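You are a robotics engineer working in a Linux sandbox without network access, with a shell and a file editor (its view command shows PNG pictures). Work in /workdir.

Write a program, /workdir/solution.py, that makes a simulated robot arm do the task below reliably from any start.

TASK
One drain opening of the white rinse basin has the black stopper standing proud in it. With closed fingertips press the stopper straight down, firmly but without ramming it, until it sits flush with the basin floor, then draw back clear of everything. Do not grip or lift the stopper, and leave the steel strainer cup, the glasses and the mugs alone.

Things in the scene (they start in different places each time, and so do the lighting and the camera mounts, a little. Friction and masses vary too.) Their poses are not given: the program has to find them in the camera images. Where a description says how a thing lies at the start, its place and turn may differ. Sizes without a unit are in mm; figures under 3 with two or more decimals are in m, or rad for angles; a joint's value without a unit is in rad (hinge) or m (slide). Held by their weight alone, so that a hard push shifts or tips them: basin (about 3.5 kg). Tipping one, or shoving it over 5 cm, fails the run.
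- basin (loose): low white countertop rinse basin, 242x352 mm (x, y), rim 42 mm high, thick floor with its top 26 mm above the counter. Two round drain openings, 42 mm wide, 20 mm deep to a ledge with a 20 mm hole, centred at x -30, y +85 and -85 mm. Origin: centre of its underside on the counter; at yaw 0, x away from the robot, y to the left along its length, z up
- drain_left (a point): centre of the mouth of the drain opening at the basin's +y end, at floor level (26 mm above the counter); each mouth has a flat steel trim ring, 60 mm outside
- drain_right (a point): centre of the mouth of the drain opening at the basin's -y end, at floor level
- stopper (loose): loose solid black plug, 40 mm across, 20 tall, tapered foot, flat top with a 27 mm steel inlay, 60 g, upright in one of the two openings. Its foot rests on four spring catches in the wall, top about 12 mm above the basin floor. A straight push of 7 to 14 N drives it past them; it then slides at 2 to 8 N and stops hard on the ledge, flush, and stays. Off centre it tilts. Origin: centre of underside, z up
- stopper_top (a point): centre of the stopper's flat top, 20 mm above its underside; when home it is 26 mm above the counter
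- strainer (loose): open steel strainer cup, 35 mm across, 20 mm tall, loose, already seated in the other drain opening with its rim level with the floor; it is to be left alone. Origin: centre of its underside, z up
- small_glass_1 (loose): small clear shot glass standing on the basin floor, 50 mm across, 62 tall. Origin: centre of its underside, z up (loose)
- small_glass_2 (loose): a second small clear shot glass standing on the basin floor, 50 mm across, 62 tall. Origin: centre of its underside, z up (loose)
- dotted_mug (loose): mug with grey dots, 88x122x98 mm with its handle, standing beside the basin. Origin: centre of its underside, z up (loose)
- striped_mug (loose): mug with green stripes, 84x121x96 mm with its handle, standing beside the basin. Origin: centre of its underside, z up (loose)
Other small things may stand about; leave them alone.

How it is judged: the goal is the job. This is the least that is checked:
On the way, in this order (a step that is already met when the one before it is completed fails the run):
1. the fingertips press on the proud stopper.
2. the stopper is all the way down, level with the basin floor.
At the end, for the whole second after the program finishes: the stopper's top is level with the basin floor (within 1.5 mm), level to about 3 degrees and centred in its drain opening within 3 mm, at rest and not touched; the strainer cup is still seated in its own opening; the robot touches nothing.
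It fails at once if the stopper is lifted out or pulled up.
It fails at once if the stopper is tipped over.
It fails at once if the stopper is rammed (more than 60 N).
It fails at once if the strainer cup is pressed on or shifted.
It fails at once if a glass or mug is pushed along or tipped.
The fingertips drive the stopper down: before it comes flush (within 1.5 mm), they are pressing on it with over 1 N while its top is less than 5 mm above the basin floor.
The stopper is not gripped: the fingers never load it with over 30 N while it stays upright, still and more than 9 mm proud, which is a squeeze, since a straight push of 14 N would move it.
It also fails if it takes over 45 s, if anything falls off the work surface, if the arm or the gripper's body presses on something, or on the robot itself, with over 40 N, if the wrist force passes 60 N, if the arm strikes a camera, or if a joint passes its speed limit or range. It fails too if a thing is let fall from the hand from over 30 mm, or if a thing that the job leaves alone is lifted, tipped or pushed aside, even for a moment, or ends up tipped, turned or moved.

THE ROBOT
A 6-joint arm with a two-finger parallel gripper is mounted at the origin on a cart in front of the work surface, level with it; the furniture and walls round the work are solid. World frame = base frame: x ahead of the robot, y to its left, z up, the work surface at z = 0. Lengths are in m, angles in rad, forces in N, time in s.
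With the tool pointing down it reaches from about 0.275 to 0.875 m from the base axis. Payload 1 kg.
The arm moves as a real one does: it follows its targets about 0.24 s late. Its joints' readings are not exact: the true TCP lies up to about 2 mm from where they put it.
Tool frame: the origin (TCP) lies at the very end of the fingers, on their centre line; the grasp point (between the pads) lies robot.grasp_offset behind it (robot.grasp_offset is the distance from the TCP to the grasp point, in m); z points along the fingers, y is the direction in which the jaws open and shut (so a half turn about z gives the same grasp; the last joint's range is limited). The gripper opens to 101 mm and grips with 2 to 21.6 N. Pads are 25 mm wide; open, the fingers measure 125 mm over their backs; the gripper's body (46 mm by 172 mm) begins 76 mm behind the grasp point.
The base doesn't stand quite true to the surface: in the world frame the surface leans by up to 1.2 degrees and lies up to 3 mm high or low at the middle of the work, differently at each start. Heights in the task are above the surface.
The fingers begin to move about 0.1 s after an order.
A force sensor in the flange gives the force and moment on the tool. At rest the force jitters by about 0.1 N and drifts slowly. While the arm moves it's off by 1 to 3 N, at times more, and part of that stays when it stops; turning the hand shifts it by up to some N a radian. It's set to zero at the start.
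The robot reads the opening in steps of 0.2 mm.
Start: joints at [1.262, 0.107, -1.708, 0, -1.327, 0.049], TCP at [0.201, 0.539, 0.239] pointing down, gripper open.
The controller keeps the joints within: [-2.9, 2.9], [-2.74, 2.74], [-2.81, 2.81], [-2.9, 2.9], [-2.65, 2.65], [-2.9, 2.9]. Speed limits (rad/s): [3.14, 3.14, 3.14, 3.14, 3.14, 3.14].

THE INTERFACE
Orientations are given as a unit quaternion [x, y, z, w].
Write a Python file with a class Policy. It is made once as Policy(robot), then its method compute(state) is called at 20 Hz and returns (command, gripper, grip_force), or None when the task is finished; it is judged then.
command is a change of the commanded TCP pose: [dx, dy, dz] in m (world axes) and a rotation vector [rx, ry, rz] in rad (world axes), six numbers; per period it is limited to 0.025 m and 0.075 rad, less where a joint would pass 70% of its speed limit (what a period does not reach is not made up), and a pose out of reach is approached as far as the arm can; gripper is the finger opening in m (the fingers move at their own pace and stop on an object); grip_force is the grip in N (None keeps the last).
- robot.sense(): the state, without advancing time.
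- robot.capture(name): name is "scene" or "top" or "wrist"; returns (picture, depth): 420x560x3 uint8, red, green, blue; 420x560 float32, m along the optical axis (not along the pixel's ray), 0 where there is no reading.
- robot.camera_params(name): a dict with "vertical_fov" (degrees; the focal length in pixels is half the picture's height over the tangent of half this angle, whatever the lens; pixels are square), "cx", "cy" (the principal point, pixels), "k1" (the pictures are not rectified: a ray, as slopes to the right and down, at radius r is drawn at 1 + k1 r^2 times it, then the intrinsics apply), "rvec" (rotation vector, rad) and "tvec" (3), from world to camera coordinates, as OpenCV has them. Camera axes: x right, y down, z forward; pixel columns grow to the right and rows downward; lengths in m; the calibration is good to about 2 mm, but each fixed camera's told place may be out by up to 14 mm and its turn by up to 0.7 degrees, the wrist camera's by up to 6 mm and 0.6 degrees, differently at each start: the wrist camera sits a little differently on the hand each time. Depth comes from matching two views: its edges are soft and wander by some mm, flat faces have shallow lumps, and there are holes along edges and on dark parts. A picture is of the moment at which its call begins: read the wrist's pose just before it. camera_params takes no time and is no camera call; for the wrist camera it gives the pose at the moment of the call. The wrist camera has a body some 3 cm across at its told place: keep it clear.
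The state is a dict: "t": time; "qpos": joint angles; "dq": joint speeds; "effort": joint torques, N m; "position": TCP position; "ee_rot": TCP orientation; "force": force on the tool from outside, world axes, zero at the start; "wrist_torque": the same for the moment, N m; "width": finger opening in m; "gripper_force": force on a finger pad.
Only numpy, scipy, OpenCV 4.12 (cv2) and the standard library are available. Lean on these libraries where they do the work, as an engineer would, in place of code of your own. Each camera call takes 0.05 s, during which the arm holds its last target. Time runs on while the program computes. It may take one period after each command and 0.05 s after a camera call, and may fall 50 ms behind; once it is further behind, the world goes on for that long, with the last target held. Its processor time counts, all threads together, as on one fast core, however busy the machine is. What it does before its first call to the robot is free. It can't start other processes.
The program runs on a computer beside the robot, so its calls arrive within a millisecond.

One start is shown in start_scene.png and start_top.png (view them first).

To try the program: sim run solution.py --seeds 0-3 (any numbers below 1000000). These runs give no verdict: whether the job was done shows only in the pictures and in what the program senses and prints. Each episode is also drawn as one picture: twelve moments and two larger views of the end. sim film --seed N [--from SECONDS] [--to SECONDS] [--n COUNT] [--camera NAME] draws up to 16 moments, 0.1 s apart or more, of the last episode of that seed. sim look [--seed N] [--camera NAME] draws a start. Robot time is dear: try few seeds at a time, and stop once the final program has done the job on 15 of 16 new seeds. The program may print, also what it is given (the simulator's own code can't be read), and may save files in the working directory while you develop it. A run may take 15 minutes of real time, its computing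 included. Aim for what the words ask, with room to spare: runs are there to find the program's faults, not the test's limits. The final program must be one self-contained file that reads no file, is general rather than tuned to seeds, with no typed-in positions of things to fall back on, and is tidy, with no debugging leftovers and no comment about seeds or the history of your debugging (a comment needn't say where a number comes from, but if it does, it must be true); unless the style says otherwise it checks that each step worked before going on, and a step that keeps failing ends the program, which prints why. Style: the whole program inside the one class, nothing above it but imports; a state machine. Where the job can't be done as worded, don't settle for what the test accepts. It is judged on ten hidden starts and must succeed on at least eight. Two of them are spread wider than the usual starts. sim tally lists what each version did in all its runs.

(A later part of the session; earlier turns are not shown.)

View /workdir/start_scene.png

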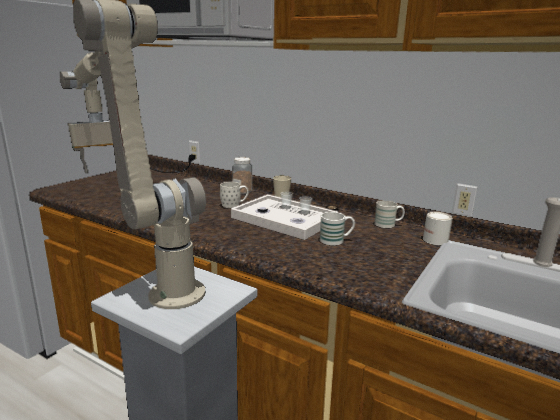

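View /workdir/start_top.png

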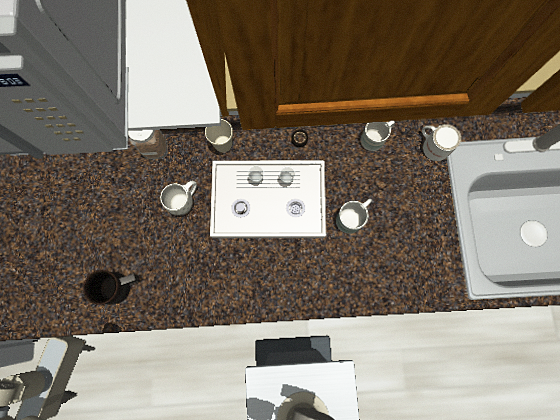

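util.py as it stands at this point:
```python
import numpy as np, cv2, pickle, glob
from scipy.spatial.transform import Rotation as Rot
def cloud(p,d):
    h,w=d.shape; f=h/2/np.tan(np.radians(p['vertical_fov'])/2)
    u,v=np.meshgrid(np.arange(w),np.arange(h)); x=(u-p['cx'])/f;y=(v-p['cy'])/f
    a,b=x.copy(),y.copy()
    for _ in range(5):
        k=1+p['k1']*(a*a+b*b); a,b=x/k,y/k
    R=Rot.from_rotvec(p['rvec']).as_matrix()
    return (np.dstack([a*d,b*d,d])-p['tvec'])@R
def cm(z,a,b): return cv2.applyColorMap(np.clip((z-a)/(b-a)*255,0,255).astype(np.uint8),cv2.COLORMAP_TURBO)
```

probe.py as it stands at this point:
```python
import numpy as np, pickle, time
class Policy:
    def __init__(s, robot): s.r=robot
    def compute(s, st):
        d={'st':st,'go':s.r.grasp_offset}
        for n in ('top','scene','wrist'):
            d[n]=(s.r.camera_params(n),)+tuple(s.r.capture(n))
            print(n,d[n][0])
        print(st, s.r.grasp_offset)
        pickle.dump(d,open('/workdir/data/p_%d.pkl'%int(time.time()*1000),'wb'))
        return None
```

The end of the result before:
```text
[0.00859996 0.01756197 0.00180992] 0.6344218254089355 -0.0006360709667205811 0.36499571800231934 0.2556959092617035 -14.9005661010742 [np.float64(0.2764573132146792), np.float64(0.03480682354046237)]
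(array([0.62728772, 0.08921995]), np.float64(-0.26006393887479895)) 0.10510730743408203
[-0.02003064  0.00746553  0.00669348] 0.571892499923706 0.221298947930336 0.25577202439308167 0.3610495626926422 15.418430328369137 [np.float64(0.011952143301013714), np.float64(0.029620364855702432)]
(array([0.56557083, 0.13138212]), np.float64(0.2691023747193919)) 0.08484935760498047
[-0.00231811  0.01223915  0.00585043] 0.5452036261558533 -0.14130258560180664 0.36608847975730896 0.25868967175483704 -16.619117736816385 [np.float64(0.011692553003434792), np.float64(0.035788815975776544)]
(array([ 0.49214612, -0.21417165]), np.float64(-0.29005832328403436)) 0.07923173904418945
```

```bash
cd /workdir; sed -i 's/hs=\[H\[ok&/hs=[H[ok\&(H<.06)\&/' probe2.py; sim run probe2.py --seeds 0-2; python3 -c "
from util import *
rows=[]
for f in sorted(glob.glob('data/h_*')):
    top,caps,log=pickle.load(open(f,'rb'))
    rows.append(np.hstack([c[2][...,::-1] for c in caps]))
    r=[]
    for c in caps:
        z=cm(cloud(c[1],c[3])[...,2],0,.08);z[c[3]==0]=0;r.append(z)
    rows.append(np.hstack(r))
cv2.imwrite('m.png',np.vstack(rows[:4]));cv2.imwrite('m2.png',np.vstack(rows[4:]))"
```

View /workdir/m.png

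View /workdir/m2.png

```text
seed 0: ran (8.2 s)
  peaks (forces smoothed over 0.04 s; joint_speed as a share of its limit): {'wrist_N': 0.69, 'joint_speed': 0.38}
  printed:
    [-0.00231811  0.01223915  0.00585043] 0.5452036261558533 -0.14130258560180664 0.36608847975730896 0.25868967175483704 -16.619117736816385 [np.float64(0.011692553003434792), np.float64(0.035788815975776544)]
    3.95 [0.0028 0.0057 0.008 ] [-0.0059 -0.0136  0.0006] [ 4.05 -6.07 -0.16] 0.000494 [-0.35  0.08 -1.91 -0.   -1.13 -0.06]
    5.4 [0.0028 0.0057 0.0078] [-0.0059 -0.0134  0.0007] [ 3.87 -6.03 -0.1 ] 0.000494 [-0.35  0.14 -1.95 -0.   -1.04 -0.06]
    6.85 [0.0027 0.0057 0.0077] [-0.0059 -0.0132  0.0007] [ 4.29 -5.88  0.24] 0.000494 [-0.35  0.18 -1.97 -0.   -0.98 -0.06]
seed 1: ran (8.2 s)
  peaks (forces smoothed over 0.04 s; joint_speed as a share of its limit): {'wrist_N': 0.66, 'joint_speed': 0.19}
  printed:
    [-0.02003064  0.00746553  0.00669348] 0.571892499923706 0.221298947930336 0.25577202439308167 0.3610495626926422 15.418430328369137 [np.float64(0.011952143301013714), np.float64(0.029620364855702432)]
    3.95 [0.0027 0.0059 0.0082] [ 0.0021 -0.015   0.0008] [-3.83 -0.13 -0.6 ] 0.000494 [ 0.29  0.19 -1.79 -0.   -1.15  0.02]
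    5.4 [0.0029 0.0058 0.0079] [ 0.0021 -0.0148  0.0006] [-3.41 -0.34  0.47] 0.000494 [ 0.29  0.25 -1.83 -0.   -1.06  0.02]
    6.85 [0.0028 0.0058 0.0077] [ 0.002  -0.0146  0.0006] [-3.17 -0.09  0.1 ] 0.000494 [ 0.29  0.28 -1.84 -0.   -1.    0.02]
seed 2: ran (8.2 s)
  peaks (forces smoothed over 0.04 s; joint_speed as a share of its limit): {'wrist_N': 0.71, 'joint_speed': 0.3}
  printed:
    [0.00859996 0.01756197 0.00180992] 0.6344218254089355 -0.0006360709667205811 0.36499571800231934 0.2556959092617035 -14.9005661010742 [np.float64(0.01046754021335294), np.float64(0.03480682354046237)]
    3.95 [0.0024 0.0058 0.0081] [-0.0052 -0.0136  0.0007] [-2.06 -0.8   0.57] 0.000494 [-0.07  0.2  -1.77 -0.   -1.15  0.19]
    5.4 [0.0027 0.0057 0.0078] [-0.0054 -0.0135  0.0008] [-2.07 -0.82  0.29] 0.000494 [-0.07  0.26 -1.81 -0.01 -1.06  0.19]
    6.85 [0.0027 0.0057 0.0077] [-0.0053 -0.0133  0.0007] [-1.74 -1.21  0.11] 0.000494 [-0.07  0.3  -1.83 -0.01 -1.    0.19]
seed 0 drawn, picture: /workdir/pics/film_6_0.png
seed 1 drawn, picture: /workdir/pics/film_6_1.png
seed 2 drawn, picture: /workdir/pics/film_6_2.png
3 run
```

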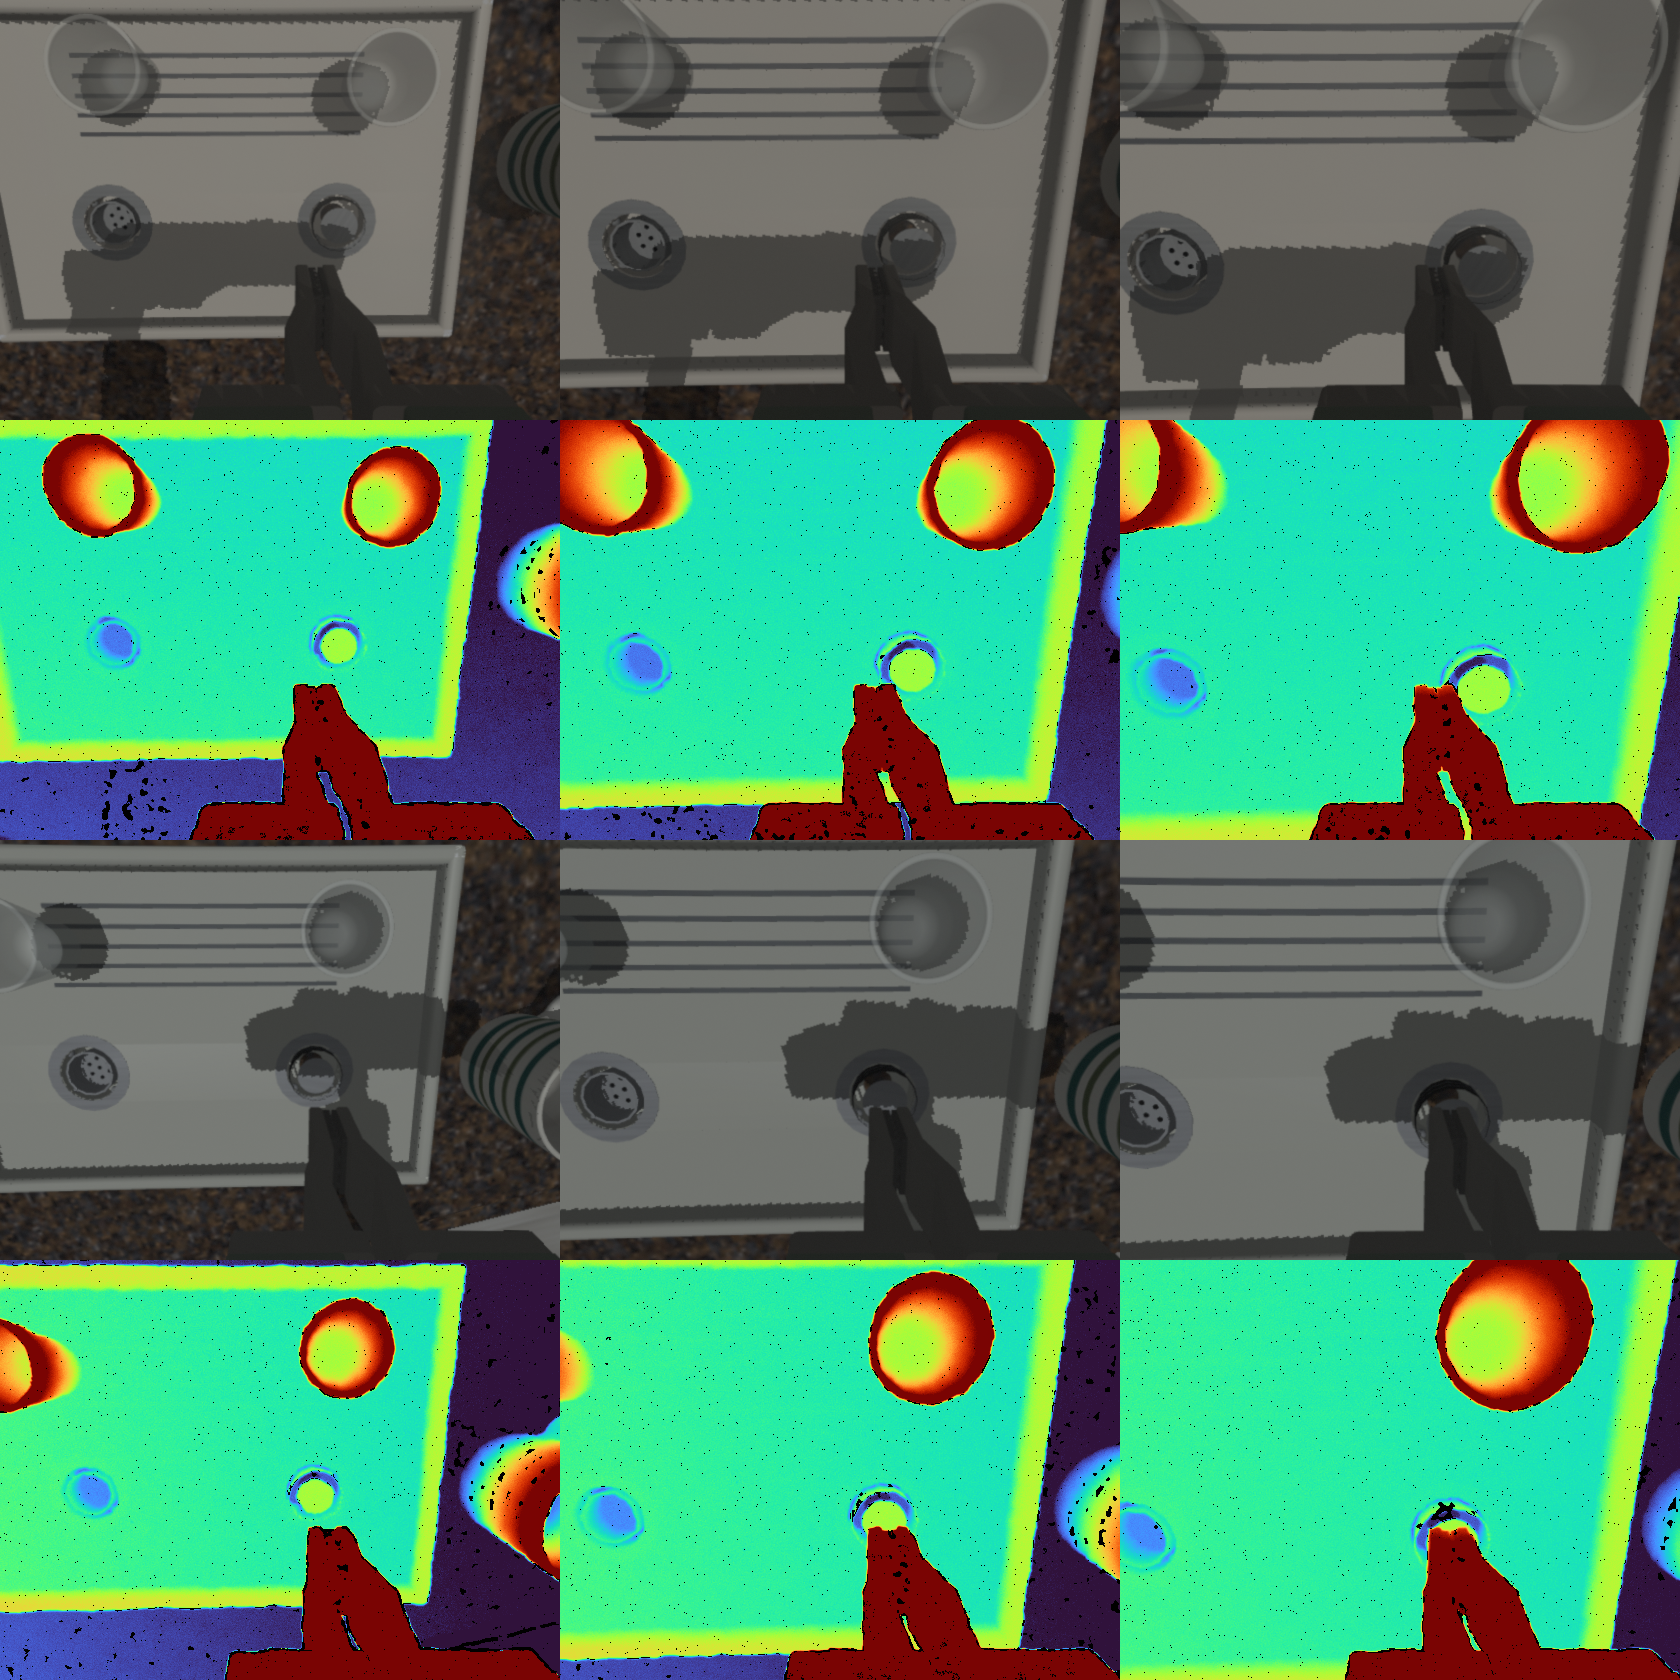

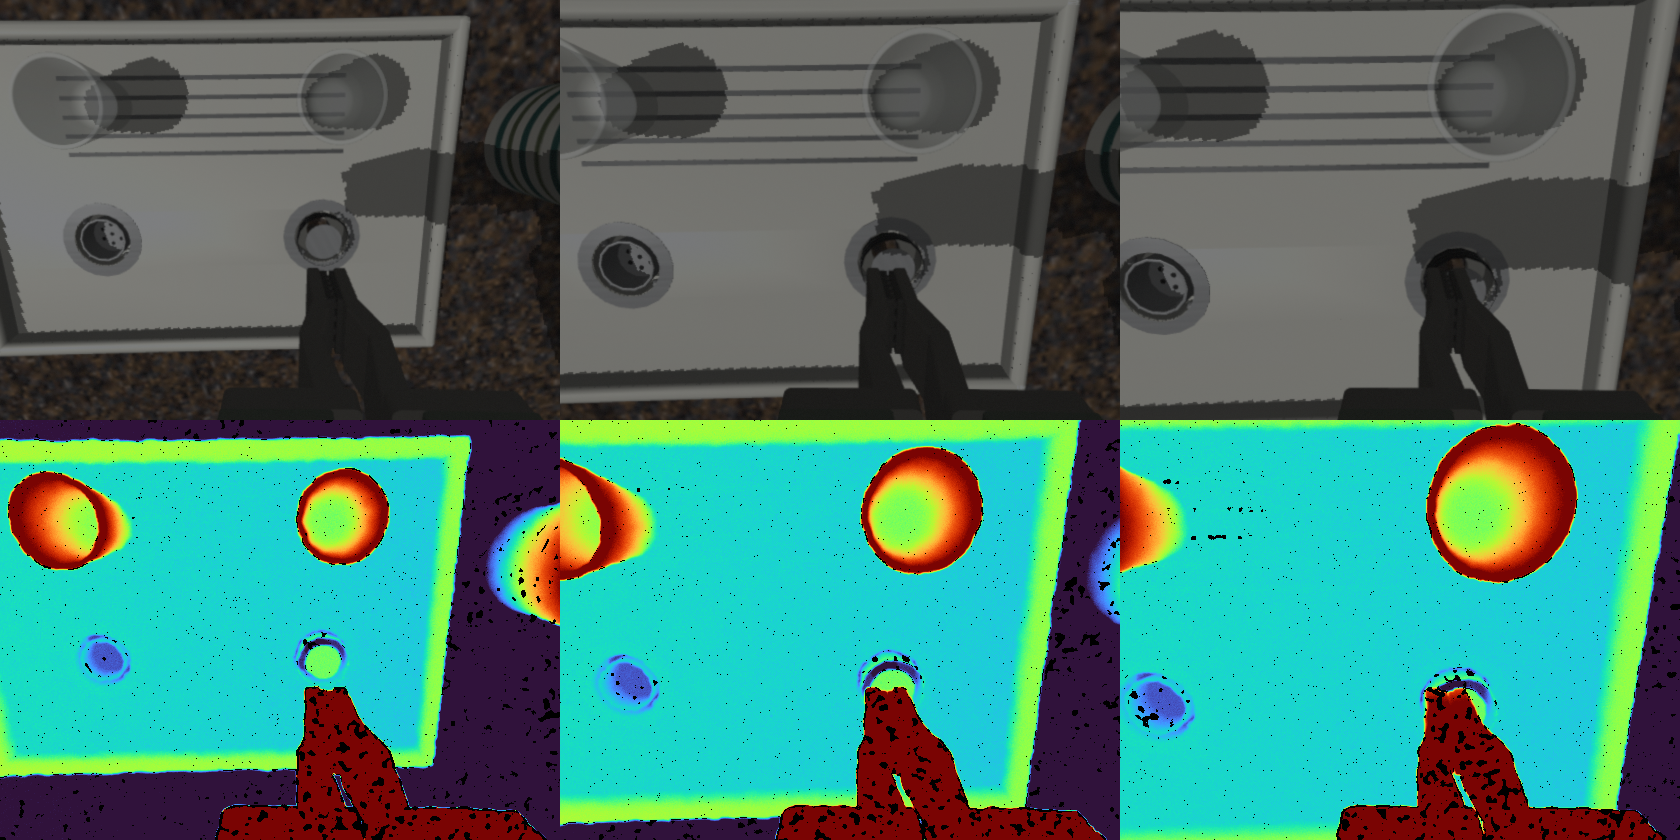

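```bash
cd /workdir; python3 -c "
from util import *
rows=[]
for f in sorted(glob.glob('data/h_*')):
    top,caps,log=pickle.load(open(f,'rb'))
    st,p,im,D=caps[0]
    P=cloud(p,D);E=Rot.from_quat(st['ee_rot']).as_matrix();T=(P-st['position'])@E
    sl=np.s_[180:330,265:395]
    up=lambda a:cv2.resize(a[sl],None,fx=3.3,fy=3.3,interpolation=0)
    z=cm(T[...,2],-.03,.005);z[D==0]=0
    x=cm(T[...,0],-.005,.02);x[D==0]=0
    Q=T[(D>0)&(T[...,2]<.02)&(T[...,2]>-.05)]
    pl=np.zeros((495,429,3),np.uint8)
    for q in Q:
        cv2.circle(pl,(int(100+q[1]*5000),int(400+q[2]*5000)),1,(255,255,255),-1);cv2.circle(pl,(int(300+q[0]*5000),int(400+q[2]*5000)),1,(255,255,0),-1)
    for a in(100,300):cv2.drawMarker(pl,(a,400),(0,0,255))
    rows.append(np.hstack([up(cv2.convertScaleAbs(im[...,::-1],alpha=2)),up(z),up(x),pl]))
    print([ (l[0]['t'],l[0]['position'][2].round(4)) for l in log[:12]])
    for z0 in np.arange(-.04,.01,.004):
        q=Q[(Q[:,2]>z0)&(Q[:,2]<z0+.004)]*1e3
        if len(q)>5:print(round(z0*1e3),len(q),np.percentile(q[:,0],[10,50,90]).round(1),np.percentile(q[:,1],[2,50,98]).round(1))
    for st,p,im,D in caps[:2]:
        P=cloud(p,D);near=(D>0)&(np.linalg.norm(P[...,:2]-st['position'][:2],axis=2)<.06)
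        fl=np.median(P[near][:,2]);m=near&(abs(P[...,2]-fl-.012)<.004)&(np.linalg.norm(P[...,:2]-st['position'][:2],axis=2)<.04)
        print('floor',fl,'top',P[m].mean(0),m.sum())
cv2.imwrite('m.png',np.vstack(rows))"
```

View /workdir/m.png

```text
[(0.0, np.float64(0.231)), (0.1, np.float64(0.2305)), (0.15, np.float64(0.2308)), (0.2, np.float64(0.231)), (0.25, np.float64(0.2312)), (0.3, np.float64(0.2317)), (0.35, np.float64(0.2331)), (0.4, np.float64(0.2351)), (0.45, np.float64(0.2368)), (0.5, np.float64(0.2376)), (0.55, np.float64(0.2377)), (0.6, np.float64(0.2375))]
-40 545 [-7.4  6.4 10.6] [-14.4  -0.2   8.5]
-36 394 [-7.3  9.3 10.5] [-14.9  -0.7   6. ]
-32 720 [-8.7  2.8 10.2] [-16.1  -2.3   3.6]
-28 505 [-7.8  6.9 10.3] [-12.   -3.4   5.9]
-24 244 [ 3.6  9.8 10.5] [-12.5  -3.6   8.2]
-20 190 [ 7.8  9.9 10.5] [-12.4  -4.    5.7]
-16 191 [ 4.9  9.9 10.4] [-12.5  -4.2   8.3]
-12 179 [ 5.4  9.9 10.5] [-12.3  -4.2   7.7]
-8 123 [ 5.3  9.8 10.4] [-12.2  -3.    7.8]
-4 44 [-6.1  8.5  9.8] [-12.2  -2.7  25.9]
0 35 [-33.8   4.9   8.3] [-12.2   1.3  35.6]
4 27 [-36.7   0.1   4.7] [-14.3  -1.4  27.6]
8 14 [-40.7   0.8   4.1] [-11.8   0.5  29.7]
floor 0.1568241288454651 top [0.57425218 0.14342397 0.16906844] 444
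floor 0.028941523531509354 top [0.56913529 0.11242031 0.03955886] 1459
[(0.0, np.float64(0.2311)), (0.1, np.float64(0.2306)), (0.15, np.float64(0.2308)), (0.2, np.float64(0.2311)), (0.25, np.float64(0.2316)), (0.3, np.float64(0.2329)), (0.35, np.float64(0.2346)), (0.4, np.float64(0.236)), (0.45, np.float64(0.2369)), (0.5, np.float64(0.2373)), (0.55, np.float64(0.2375)), (0.6, np.float64(0.2378))]
-40 569 [-8.9  7.1  9.7] [-8.4  5.8 11.3]
-36 408 [-8.1  8.1  9.7] [-8.5  5.3 13. ]
-32 782 [-10.    1.7   9.3] [-6.9  3.8 12. ]
-28 376 [-6.8  8.4  9.5] [-7.1  2.4  9.7]
-24 266 [4.  8.8 9.6] [-7.6  1.7 14.3]
-20 232 [1.5 8.9 9.4] [-8.9  0.5 13.3]
-16 220 [2.2 8.8 9.7] [-7.1  1.2 11.7]
-12 189 [-0.8  8.9  9.6] [-6.9  0.1 13.5]
-8 96 [-6.4  8.8  9.4] [-6.5  3.7 26.2]
-4 48 [-14.7   5.1   8.7] [-6.6 -2.2 31.8]
0 24 [-15.1   0.4   6.5] [-6.2 -5.1 13.6]
4 15 [-14.4   3.    5.2] [-5.9 -1.8 15.1]
8 12 [-44.5  -2.7   3.6] [-5.3  9.2 41.2]
floor 0.04195610070757532 top [ 0.4612383  -0.21263863  0.05504062] 7
floor 0.02942700367569576 top [ 0.48373778 -0.21324827  0.04025221] 940
[(0.0, np.float64(0.2311)), (0.1, np.float64(0.2306)), (0.15, np.float64(0.2308)), (0.2, np.float64(0.2311)), (0.25, np.float64(0.2315)), (0.3, np.float64(0.2325)), (0.35, np.float64(0.2342)), (0.4, np.float64(0.2359)), (0.45, np.float64(0.2369)), (0.5, np.float64(0.2373)), (0.55, np.float64(0.2374)), (0.6, np.float64(0.2376))]
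-40 549 [-12.    2.3   8.1] [-12.6   4.9  13.3]
-36 372 [-10.4   5.4   8.2] [-10.2   4.2  12.9]
-32 257 [-11.    5.1   8.1] [-9.7  3.9 11.3]
-28 717 [-11.1   1.    7.9] [-7.5  1.9  8.1]
-24 285 [-8.7  7.3  8. ] [-7.9  1.9 14.8]
-20 245 [1.2 7.5 8.2] [-8.   1.1 14.2]
-16 185 [0.5 7.5 8.2] [-7.8  2.1 10. ]
-12 173 [-3.3  7.3  8.2] [-9.7  0.7 12.2]
-8 150 [1.1 7.4 8.1] [-7.6  0.3 13.2]
-4 67 [-9.6  6.8  8. ] [-7.4 -0.  12.7]
0 45 [-38.9  -0.3   6.4] [-10.7  -1.5  61.5]
4 31 [-45.5  -0.1   4.7] [-22.9   3.6  65.5]
8 15 [-41.3  -6.2   2.1] [-35.7  -2.1  15.6]
floor 0.03392712672652266 top [ 0.55019176 -0.0700064   0.04837064] 2
floor 0.02418865967376648 top [ 0.56945636 -0.07907919  0.0354541 ] 664
```

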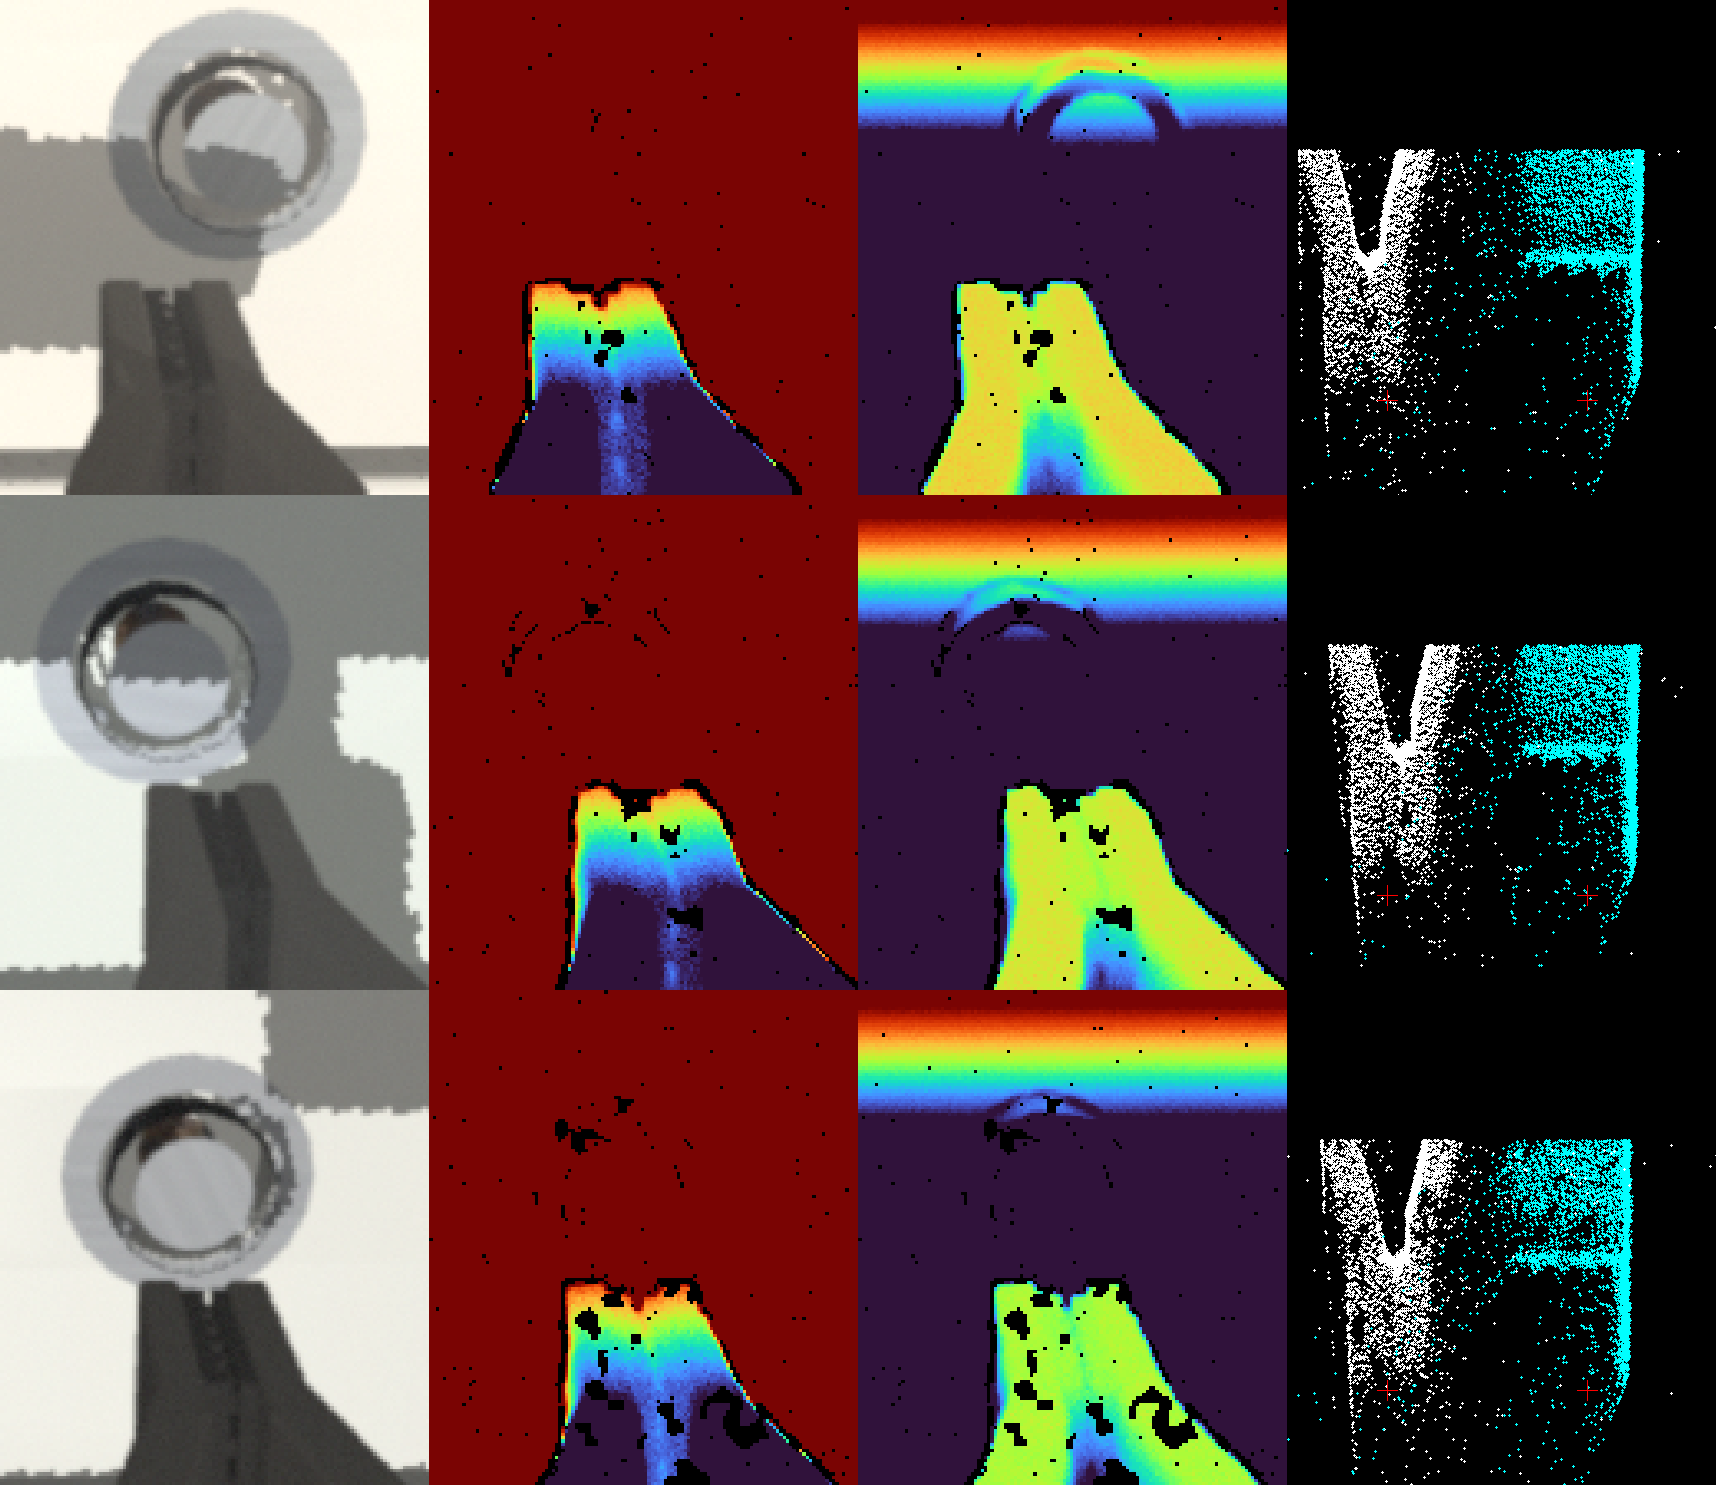

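```bash
cd /workdir; cat > solution.py <<'E'
import cv2
import numpy as np
from scipy.spatial.transform import Rotation


class Policy:
    """Presses the proud stopper of the rinse basin down until it is flush.

    A state machine; each state is a method, run once per control period:

        settle -> find_basin -> survey (three views) -> close_fingers
               -> tare -> press -> release -> inspect -> finished

    `move` carries the hand between them. `inspect` goes back to
    `close_fingers` if the stopper still stands proud.
    """

    PERIOD = 0.05
    LAST_PRESS_TIME = 30.0          # no press is begun later than this, s
    TRIES = 3

    # The basin and the stopper, m.
    BASIN_SIZE = np.array([0.242, 0.352])
    DRAIN_OFFSET = np.array([0.030, 0.085])
    FLUSH_TOLERANCE = 0.0015

    # Free motion.
    SPEED = 0.35                    # peak, m/s
    TURN_RATE = 1.2                 # peak, rad/s
    TRAVEL_RADIUS = 0.50            # keeps the raised arm clear of wall cabinets
    VIEW_HEIGHT = 0.11              # fingertips over the basin floor; clears the mugs
    VIEW_TURNS = np.radians([60.0, -60.0, 0.0])
    STANDOFF = 0.012                # over the stopper; exceeds the camera's height error
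    BUMP_FORCE = 20.0
    OPEN = 0.10
    GRIP_FORCE = 10.0

    # The press.
    APPROACH_SPEED = 0.008
    PRESS_SPEED = 0.005
    TOUCH_FORCE = 3.0
    SEAT_FORCE = 20.0               # well over the 14 N that the catches can hold
    FORCE_LIMIT = 35.0

    def __init__(self, robot):
        self.robot = robot
        self.state = self.settle
        self.ticks = 0              # periods spent in the present state
        self.failures = {}
        self.opening = self.OPEN
        self.views = []

    def compute(self, state):
        self.time = state["t"]
        self.position = np.asarray(state["position"])
        self.rotation = Rotation.from_quat(state["ee_rot"])
        self.force = np.asarray(state["force"])
        self.width = state["width"]
        self.still = np.abs(state["dq"]).max() < 0.02
        self.command = np.zeros(6)
        self.ticks += 1
        self.state()
        if self.state is None:
            return None
        return self.command, self.opening, self.GRIP_FORCE

    # ------------------------------------------------------------ transitions

    def enter(self, state):
        self.state = state
        self.ticks = 0

    def finish(self, message):
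        print(f"{self.time:.1f} s: {message}")
        self.enter(None)

    def may_retry(self, reason):
        """Counts a failure; ends the program once the same one keeps coming."""
        self.failures[reason] = self.failures.get(reason, 0) + 1
        if self.failures[reason] < self.TRIES:
            return True
        self.finish(f"giving up: {reason}")
        return False

    def go(self, position, rotation, then, tolerance=0.002):
        """Starts a move from the present pose, with the arm at rest."""
        self.goal = (position, rotation, then, tolerance)
        self.path = self.plan(self.position, self.rotation, position, rotation)
        self.force_at_start = self.force
        self.enter(self.move)

    def go_to_view(self, then):
        turn = self.VIEW_TURNS[min(len(self.views), len(self.VIEW_TURNS) - 1)]
        self.go(self.view_point, self.pointing_down(self.yaw + turn), then)

    def go_to_standoff(self):
        self.go(self.top + self.STANDOFF * self.normal, self.press_rotation,
                self.tare, tolerance=0.0007)

    # ----------------------------------------------------------------- states

    def settle(self):
        """The arm sags at the start; let it come back to its target."""
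        if self.ticks > 14 and self.still:
            self.enter(self.find_basin)
        elif self.ticks > 80:
            self.finish("giving up: the arm does not come to rest")

    def find_basin(self):
        found = self.locate_stopper_drain()
        if found is None:
            self.may_retry("the top camera shows no basin with a proud stopper")
            return
        drain, basin_yaw = found
        bearing = np.arctan2(drain[1], drain[0])
        self.yaw = bearing + np.clip(basin_yaw - bearing, -1.2, 1.2)
        self.drain = drain
        self.view_point = drain + [0.0, 0.0, self.VIEW_HEIGHT]
        over = drain[:2] * min(1.0, self.TRAVEL_RADIUS / np.linalg.norm(drain[:2]))
        self.go(np.append(over, self.position[2]),
                self.pointing_down(self.yaw + self.VIEW_TURNS[0]),
                lambda: self.go_to_view(self.survey), tolerance=0.005)

    def survey(self):
        """Looks at the stopper with the hand turned a different way each time."""
        view = self.locate_stopper_top()
        if view is None:
            self.may_retry("the wrist camera shows no proud stopper in the drain")
            return
        self.views.append(view)
        if len(self.views) < len(self.VIEW_TURNS):
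            self.go_to_view(self.survey)
        elif self.combine_views():
            self.enter(self.close_fingers)
        elif self.may_retry("the wrist camera's views of the stopper disagree"):
            self.views = []
            self.go_to_view(self.survey)

    def close_fingers(self):
        self.opening = 0.0
        if self.time > self.LAST_PRESS_TIME:
            self.finish("giving up: no time is left to press the stopper home")
        elif self.width < 0.002:
            self.go_to_standoff()
        elif self.ticks > 60:
            self.finish("giving up: the fingers do not close")

    def tare(self):
        """Takes the force sensor's offset just above the stopper."""
        if self.ticks == 1:
            self.samples = []
        self.samples.append(self.force)
        if self.ticks == 5:
            self.force_zero = np.mean(self.samples, axis=0)
            self.seated_ticks = 0
            self.enter(self.press)

    def press(self):
        """Pushes along the floor's normal, slowing as the force builds up."""
        load = self.force - self.force_zero
        push = load @ self.normal
        height = (self.position - self.top) @ self.normal
        self.seated_ticks = self.seated_ticks + 1 if push > 0.9 * self.SEAT_FORCE else 0
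        too_deep = height < -(self.proud + self.STANDOFF)
        if (self.seated_ticks >= 8 or too_deep or self.ticks > 200
                or np.linalg.norm(load) > self.FORCE_LIMIT):
            self.enter(self.release)
            return
        if height > 0.0 and push < self.TOUCH_FORCE:
            speed = self.APPROACH_SPEED
        else:
            speed = self.PRESS_SPEED * np.clip(2.0 * (1.0 - push / self.SEAT_FORCE), -1.0, 1.0)
        self.command[:3] = -speed * self.PERIOD * self.normal

    def release(self):
        """Lifts straight off the stopper, and checks that the load has gone."""
        if self.ticks <= 10:
            self.command[:3] = 0.002 * self.normal
        elif self.still and (self.force - self.force_zero) @ self.normal < 2 * self.TOUCH_FORCE:
            self.go_to_view(self.inspect)
        elif self.ticks > 60:
            self.finish("giving up: the fingertips do not come free of the stopper")

    def inspect(self):
        proud = self.measure_proud()
        if proud is None:
            self.may_retry("the wrist camera cannot make out the pressed stopper")
        elif abs(proud) < self.FLUSH_TOLERANCE:
            self.finish(f"done: the stopper's top is {proud * 1000:+.1f} mm from the basin floor")
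        elif self.may_retry("the stopper does not go flush"):
            self.top = self.top + (proud - self.proud) * self.normal
            self.proud = proud
            self.enter(self.close_fingers)

    def move(self):
        """Plays the planned steps, then checks that the hand has arrived."""
        position, rotation, then, tolerance = self.goal
        if abs(self.force[2] - self.force_at_start[2]) > self.BUMP_FORCE:
            self.enter(self.back_off)
        elif self.ticks <= len(self.path):
            self.command = self.path[self.ticks - 1]
        elif self.ticks > len(self.path) + (6 if self.still else 30):
            turn_left = (rotation * self.rotation.inv()).magnitude()
            if np.linalg.norm(position - self.position) < tolerance and turn_left < 0.01:
                self.enter(then)
            elif self.may_retry(f"the hand does not reach {np.round(position, 3)}"):
                self.go(*self.goal)

    def back_off(self):
        self.command[2] = 0.004
        if self.ticks > 10:
            self.finish("giving up: the hand met something on its way")

    # ----------------------------------------------------------------- motion

    @staticmethod
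    def pointing_down(yaw):
        return Rotation.from_euler("xz", [np.pi, yaw])

    def plan(self, start, start_rotation, end, end_rotation):
        """Per-period commands of a smooth move that arcs round the base."""
        turn = (end_rotation * start_rotation.inv()).as_rotvec()
        duration = 1.5 * max(np.linalg.norm(end - start) / self.SPEED,
                             np.linalg.norm(turn) / self.TURN_RATE,
                             np.sqrt(np.linalg.norm(end - start)) * 2.0, 0.2)
        u = np.linspace(0.0, 1.0, int(np.ceil(duration / self.PERIOD)) + 1)[:, None]
        u = u * u * (3.0 - 2.0 * u)
        a, b = (np.array([np.hypot(p[0], p[1]), np.arctan2(p[1], p[0]), p[2]])
                for p in (start, end))
        radius, bearing, z = (a + u * (b - a)).T
        points = np.column_stack([radius * np.cos(bearing), radius * np.sin(bearing), z])
        return np.diff(np.hstack([points, u * turn]), axis=0)

    # ------------------------------------------------------------- perception

    def point_cloud(self, camera):
        """World points of a depth picture, which of them are valid, and the camera's place."""
        params = self.robot.camera_params(camera)
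        _, depth = self.robot.capture(camera)
        rows, columns = depth.shape
        focal = rows / 2 / np.tan(np.radians(params["vertical_fov"]) / 2)
        matrix = np.array([[focal, 0, params["cx"]], [0, focal, params["cy"]], [0, 0, 1]])
        pixels = np.dstack(np.meshgrid(np.arange(columns), np.arange(rows))).astype(np.float32)
        slopes = cv2.undistortPoints(pixels.reshape(-1, 1, 2), matrix,
                                     np.array([params["k1"], 0.0, 0.0, 0.0]))
        local = np.dstack([slopes.reshape(rows, columns, 2) * depth[..., None], depth])
        to_world = Rotation.from_rotvec(params["rvec"]).as_matrix()
        return (local - params["tvec"]) @ to_world, depth > 0, -params["tvec"] @ to_world

    @staticmethod
    def fit_level_plane(points, bands):
        """(a, b, c) of the dominant plane z = a x + b y + c, or None."""
        if len(points) < 200:
            return None
        design = np.column_stack([points[:, :2], np.ones(len(points))])
        plane = np.array([0.0, 0.0, np.median(points[:, 2])])
        for band in bands:
            inliers = np.abs(design @ plane - points[:, 2]) < band
            if inliers.mean() < 0.25:
                return None
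            plane = np.linalg.lstsq(design[inliers], points[inliers, 2], rcond=None)[0]
        return plane

    @staticmethod
    def height_over(plane, points):
        return points[..., 2] - points[..., :2] @ plane[:2] - plane[2]

    @staticmethod
    def within(points, centre, radius):
        return np.linalg.norm(points[..., :2] - centre[:2], axis=-1) < radius

    @staticmethod
    def filled_blobs(mask):
        """Yields each sizeable blob of a mask, with its holes filled."""
        contours, _ = cv2.findContours(mask.astype(np.uint8), cv2.RETR_EXTERNAL,
                                       cv2.CHAIN_APPROX_SIMPLE)
        for contour in contours:
            if cv2.contourArea(contour) > 200:
                yield cv2.drawContours(np.zeros(mask.shape, np.uint8), [contour], 0, 1, cv2.FILLED)

    def locate_stopper_drain(self):
        """Top camera: the mouth of the stopper's drain and the basin's yaw, or None."""
        points, valid, _ = self.point_cloud("top")
        valid &= (points[..., 0] > 0.2) & self.within(points, np.zeros(2), 1.0)
        counter = self.fit_level_plane(points[valid & (np.abs(points[..., 2]) < 0.06)][::7],
                                       (0.02, 0.015, 0.01, 0.007, 0.005))
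        if counter is None:
            return None
        height = self.height_over(counter, points)
        valid &= height < 0.11
        raised = cv2.morphologyEx((valid & (height > 0.013)).astype(np.uint8),
                                  cv2.MORPH_CLOSE, np.ones((3, 3), np.uint8))
        wider_than_a_mug = cv2.getStructuringElement(cv2.MORPH_ELLIPSE, (45, 45))
        for blob in self.filled_blobs(raised):
            slab = valid & (cv2.morphologyEx(blob, cv2.MORPH_OPEN, wider_than_a_mug) > 0)
            if not slab.any():
                continue
            centre, size, angle = cv2.minAreaRect(points[slab][:, :2].astype(np.float32))
            if np.abs(np.sort(size) - self.BASIN_SIZE).max() > 0.05:
                continue
            yaw = np.radians((angle + (90 if size[0] < size[1] else 0)) % 180 - 90)
            drain = self.choose_drain(points[slab], height[slab], np.array(centre), yaw)
            if drain is not None:
                floor = counter @ np.append(drain, 1.0) + np.median(height[slab])
                return np.append(drain, floor), yaw
        return None

    def choose_drain(self, points, heights, centre, yaw):
        """The strainer is the basin's one hollow; the stopper stands in the other drain."""
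        axes = Rotation.from_euler("z", yaw).as_matrix()[:2, :2]
        places, relief = {}, {}
        for signs in ((-1, -1), (-1, 1), (1, -1), (1, 1)):
            places[signs] = centre + axes @ (self.DRAIN_OFFSET * signs)
            patch = heights[self.within(points, places[signs], 0.014)]
            relief[signs] = patch.mean() if len(patch) > 10 else np.inf
        side, end = min(relief, key=relief.get)
        if 0.006 < relief[side, -end] - relief[side, end] < 0.05:
            return places[side, -end]
        return None

    def look_at_floor(self):
        """Wrist camera: points, their validity, the basin floor's plane, the camera's place."""
        points, valid, eye = self.point_cloud("wrist")
        valid &= self.within(points, self.drain, 0.07)
        valid &= np.abs(points[..., 2] - self.drain[2]) < 0.05
        floor = self.fit_level_plane(points[valid][::5], (0.005, 0.003, 0.0015, 0.0015))
        return points, valid, floor, eye

    def locate_stopper_top(self):
        """One view of the stopper: a disc standing over the floor. None if there is none."""
        points, valid, floor, eye = self.look_at_floor()
        if floor is None:
            return None
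        height = self.height_over(floor, points)
        for blob in self.filled_blobs(valid & (height > 0.005) & (height < 0.02)):
            disc = valid & (blob > 0)
            proud = np.median(height[disc])
            # Soft depth edges slide along their rays, so put each ray on the top's plane.
            eye_height = self.height_over(floor, eye)
            scale = (eye_height - proud) / (eye_height - height[disc])
            face = eye + (points[disc] - eye) * scale[:, None]
            (x, y), size, _ = cv2.minAreaRect(face[:, :2].astype(np.float32))
            if 0.020 < min(size) and max(size) < 0.046 and self.within(np.array([x, y]), self.drain, 0.04):
                outline = cv2.convexHull((face[:, :2] * 1000).astype(np.float32))
                moments = cv2.moments(outline)
                centre = np.array([moments["m10"], moments["m01"]]) / moments["m00"] / 1000
                return {"top": np.append(centre, face[:, 2].mean()), "proud": proud,
                        "slope": floor[:2], "hand": self.rotation.as_matrix()[:2, :2]}
        return None

    def combine_views(self):
        """Parts the stopper's true place from the camera's mounting error.

        The error turns with the hand and the stopper does not, so each view gives
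        seen = true + hand @ error. The same holds for the floor's slope.
        """
        design = np.vstack([np.hstack([np.eye(2), view["hand"]]) for view in self.views])
        seen = np.vstack([np.column_stack([view["top"][:2], view["slope"]]) for view in self.views])
        solution = np.linalg.lstsq(design, seen, rcond=None)[0]
        if np.abs(design @ solution - seen)[:, 0].max() > 0.0015:
            return False
        self.top = np.append(solution[:2, 0], np.mean([view["top"][2] for view in self.views]))
        self.proud = np.mean([view["proud"] for view in self.views])
        slope = np.clip(solution[:2, 1], -0.025, 0.025)
        self.normal = np.append(-slope, 1.0) / np.sqrt(1.0 + slope @ slope)
        lean = Rotation.from_rotvec(np.cross([0.0, 0.0, 1.0], self.normal))
        self.press_rotation = lean * self.pointing_down(self.yaw)
        self.view_point[:2] = self.top[:2]
        return True

    def measure_proud(self):
        """Height of the stopper's top over the basin floor, or None."""
        points, valid, floor, _ = self.look_at_floor()
        face = valid & self.within(points, self.views[-1]["top"], 0.009)
        if floor is None or face.sum() < 50:
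            return None
        return np.median(self.height_over(floor, points[face]))
E
cat > mkdbg.sh <<'E'
sed 's/^class Policy:/class Base:/' solution.py > dbg.py
cat >> dbg.py <<'X'

import pickle, time
class Spy:
    def __init__(s,r): s.r=r; s.caps=[]
    def camera_params(s,n): return s.r.camera_params(n)
    def capture(s,n):
        p=s.r.camera_params(n);c=s.r.capture(n);s.caps.append((n,p)+tuple(c));return c
class Policy(Base):
    def __init__(s,r): super().__init__(Spy(r)); s.log=[]
    def combine_views(s):
        ok=super().combine_views()
        print([((v['top']-s.top)*1e3).round(1).tolist() for v in s.views] if ok else s.views, 'top',s.top.round(4),'coarse err',((s.drain-s.top)*1e3).round(0),'proud',round(s.proud*1e3,1),'n',s.normal.round(3))
        return ok
    def compute(s,st):
        n=s.state.__name__;r=super().compute(st);s.log.append((n,st,s.command.copy()))
        if r is None:
            print(s.failures)
            pickle.dump((s.log,s.robot.caps,getattr(s,'top',None),getattr(s,'force_zero',None)),open('/workdir/data/r_%d.pkl'%int(time.time()*1000),'wb'))
        return r
X
E
sh mkdbg.sh
python3 -c "
from util import *;from solution import Policy;import time
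class R:
    def camera_params(s,n):return s.d[0]
    def capture(s,n):return s.d[1],s.d[2]
r=R();P=Policy(r)
for f in sorted(glob.glob('data/h_*')):
    top,caps,log=pickle.load(open(f,'rb'));r.d=top;t=time.time();o=P.locate_stopper_drain();print(o,time.time()-t)
    P.drain=o[0];r.d=caps[0][1:];P.rotation=Rot.from_quat(caps[0][0]['ee_rot']);print(P.locate_stopper_top())
print(P.pointing_down(.3).as_matrix())"
```

```text
(array([0.56557088, 0.13138207, 0.02319276]), np.float64(0.26910230814036473)) 0.14409255981445312
{'top': array([0.56948919, 0.11207742, 0.03971941]), 'proud': np.float64(0.011988045882938489), 'slope': array([-0.0183361 , -0.00056615]), 'hand': array([[ 0.96369388,  0.26658984],
       [ 0.26658824, -0.96380814]])}
(array([ 0.49207554, -0.21427538,  0.0292329 ]), np.float64(-0.28816042153318977)) 0.14005684852600098
{'top': array([ 0.48004255, -0.21211715,  0.04020368]), 'proud': np.float64(0.011951449529999717), 'slope': array([0.0002821 , 0.01822398]), 'hand': array([[ 0.9583074 , -0.28541326],
       [-0.28535817, -0.95840298]])}
(array([ 0.58357354, -0.07506358,  0.03215983]), np.float64(-0.2600636725586903)) 0.14209866523742676
{'top': array([ 0.56371266, -0.07801003,  0.03541345]), 'proud': np.float64(0.012290355853267324), 'slope': array([0.00327378, 0.00822748]), 'hand': array([[ 0.96645028, -0.2564916 ],
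       [-0.2564428 , -0.96654518]])}
[[ 9.55336489e-01  2.95520207e-01  3.61907875e-17]
 [ 2.95520207e-01 -9.55336489e-01 -1.16994977e-16]
 [ 0.00000000e+00  1.22464680e-16 -1.00000000e+00]]
```

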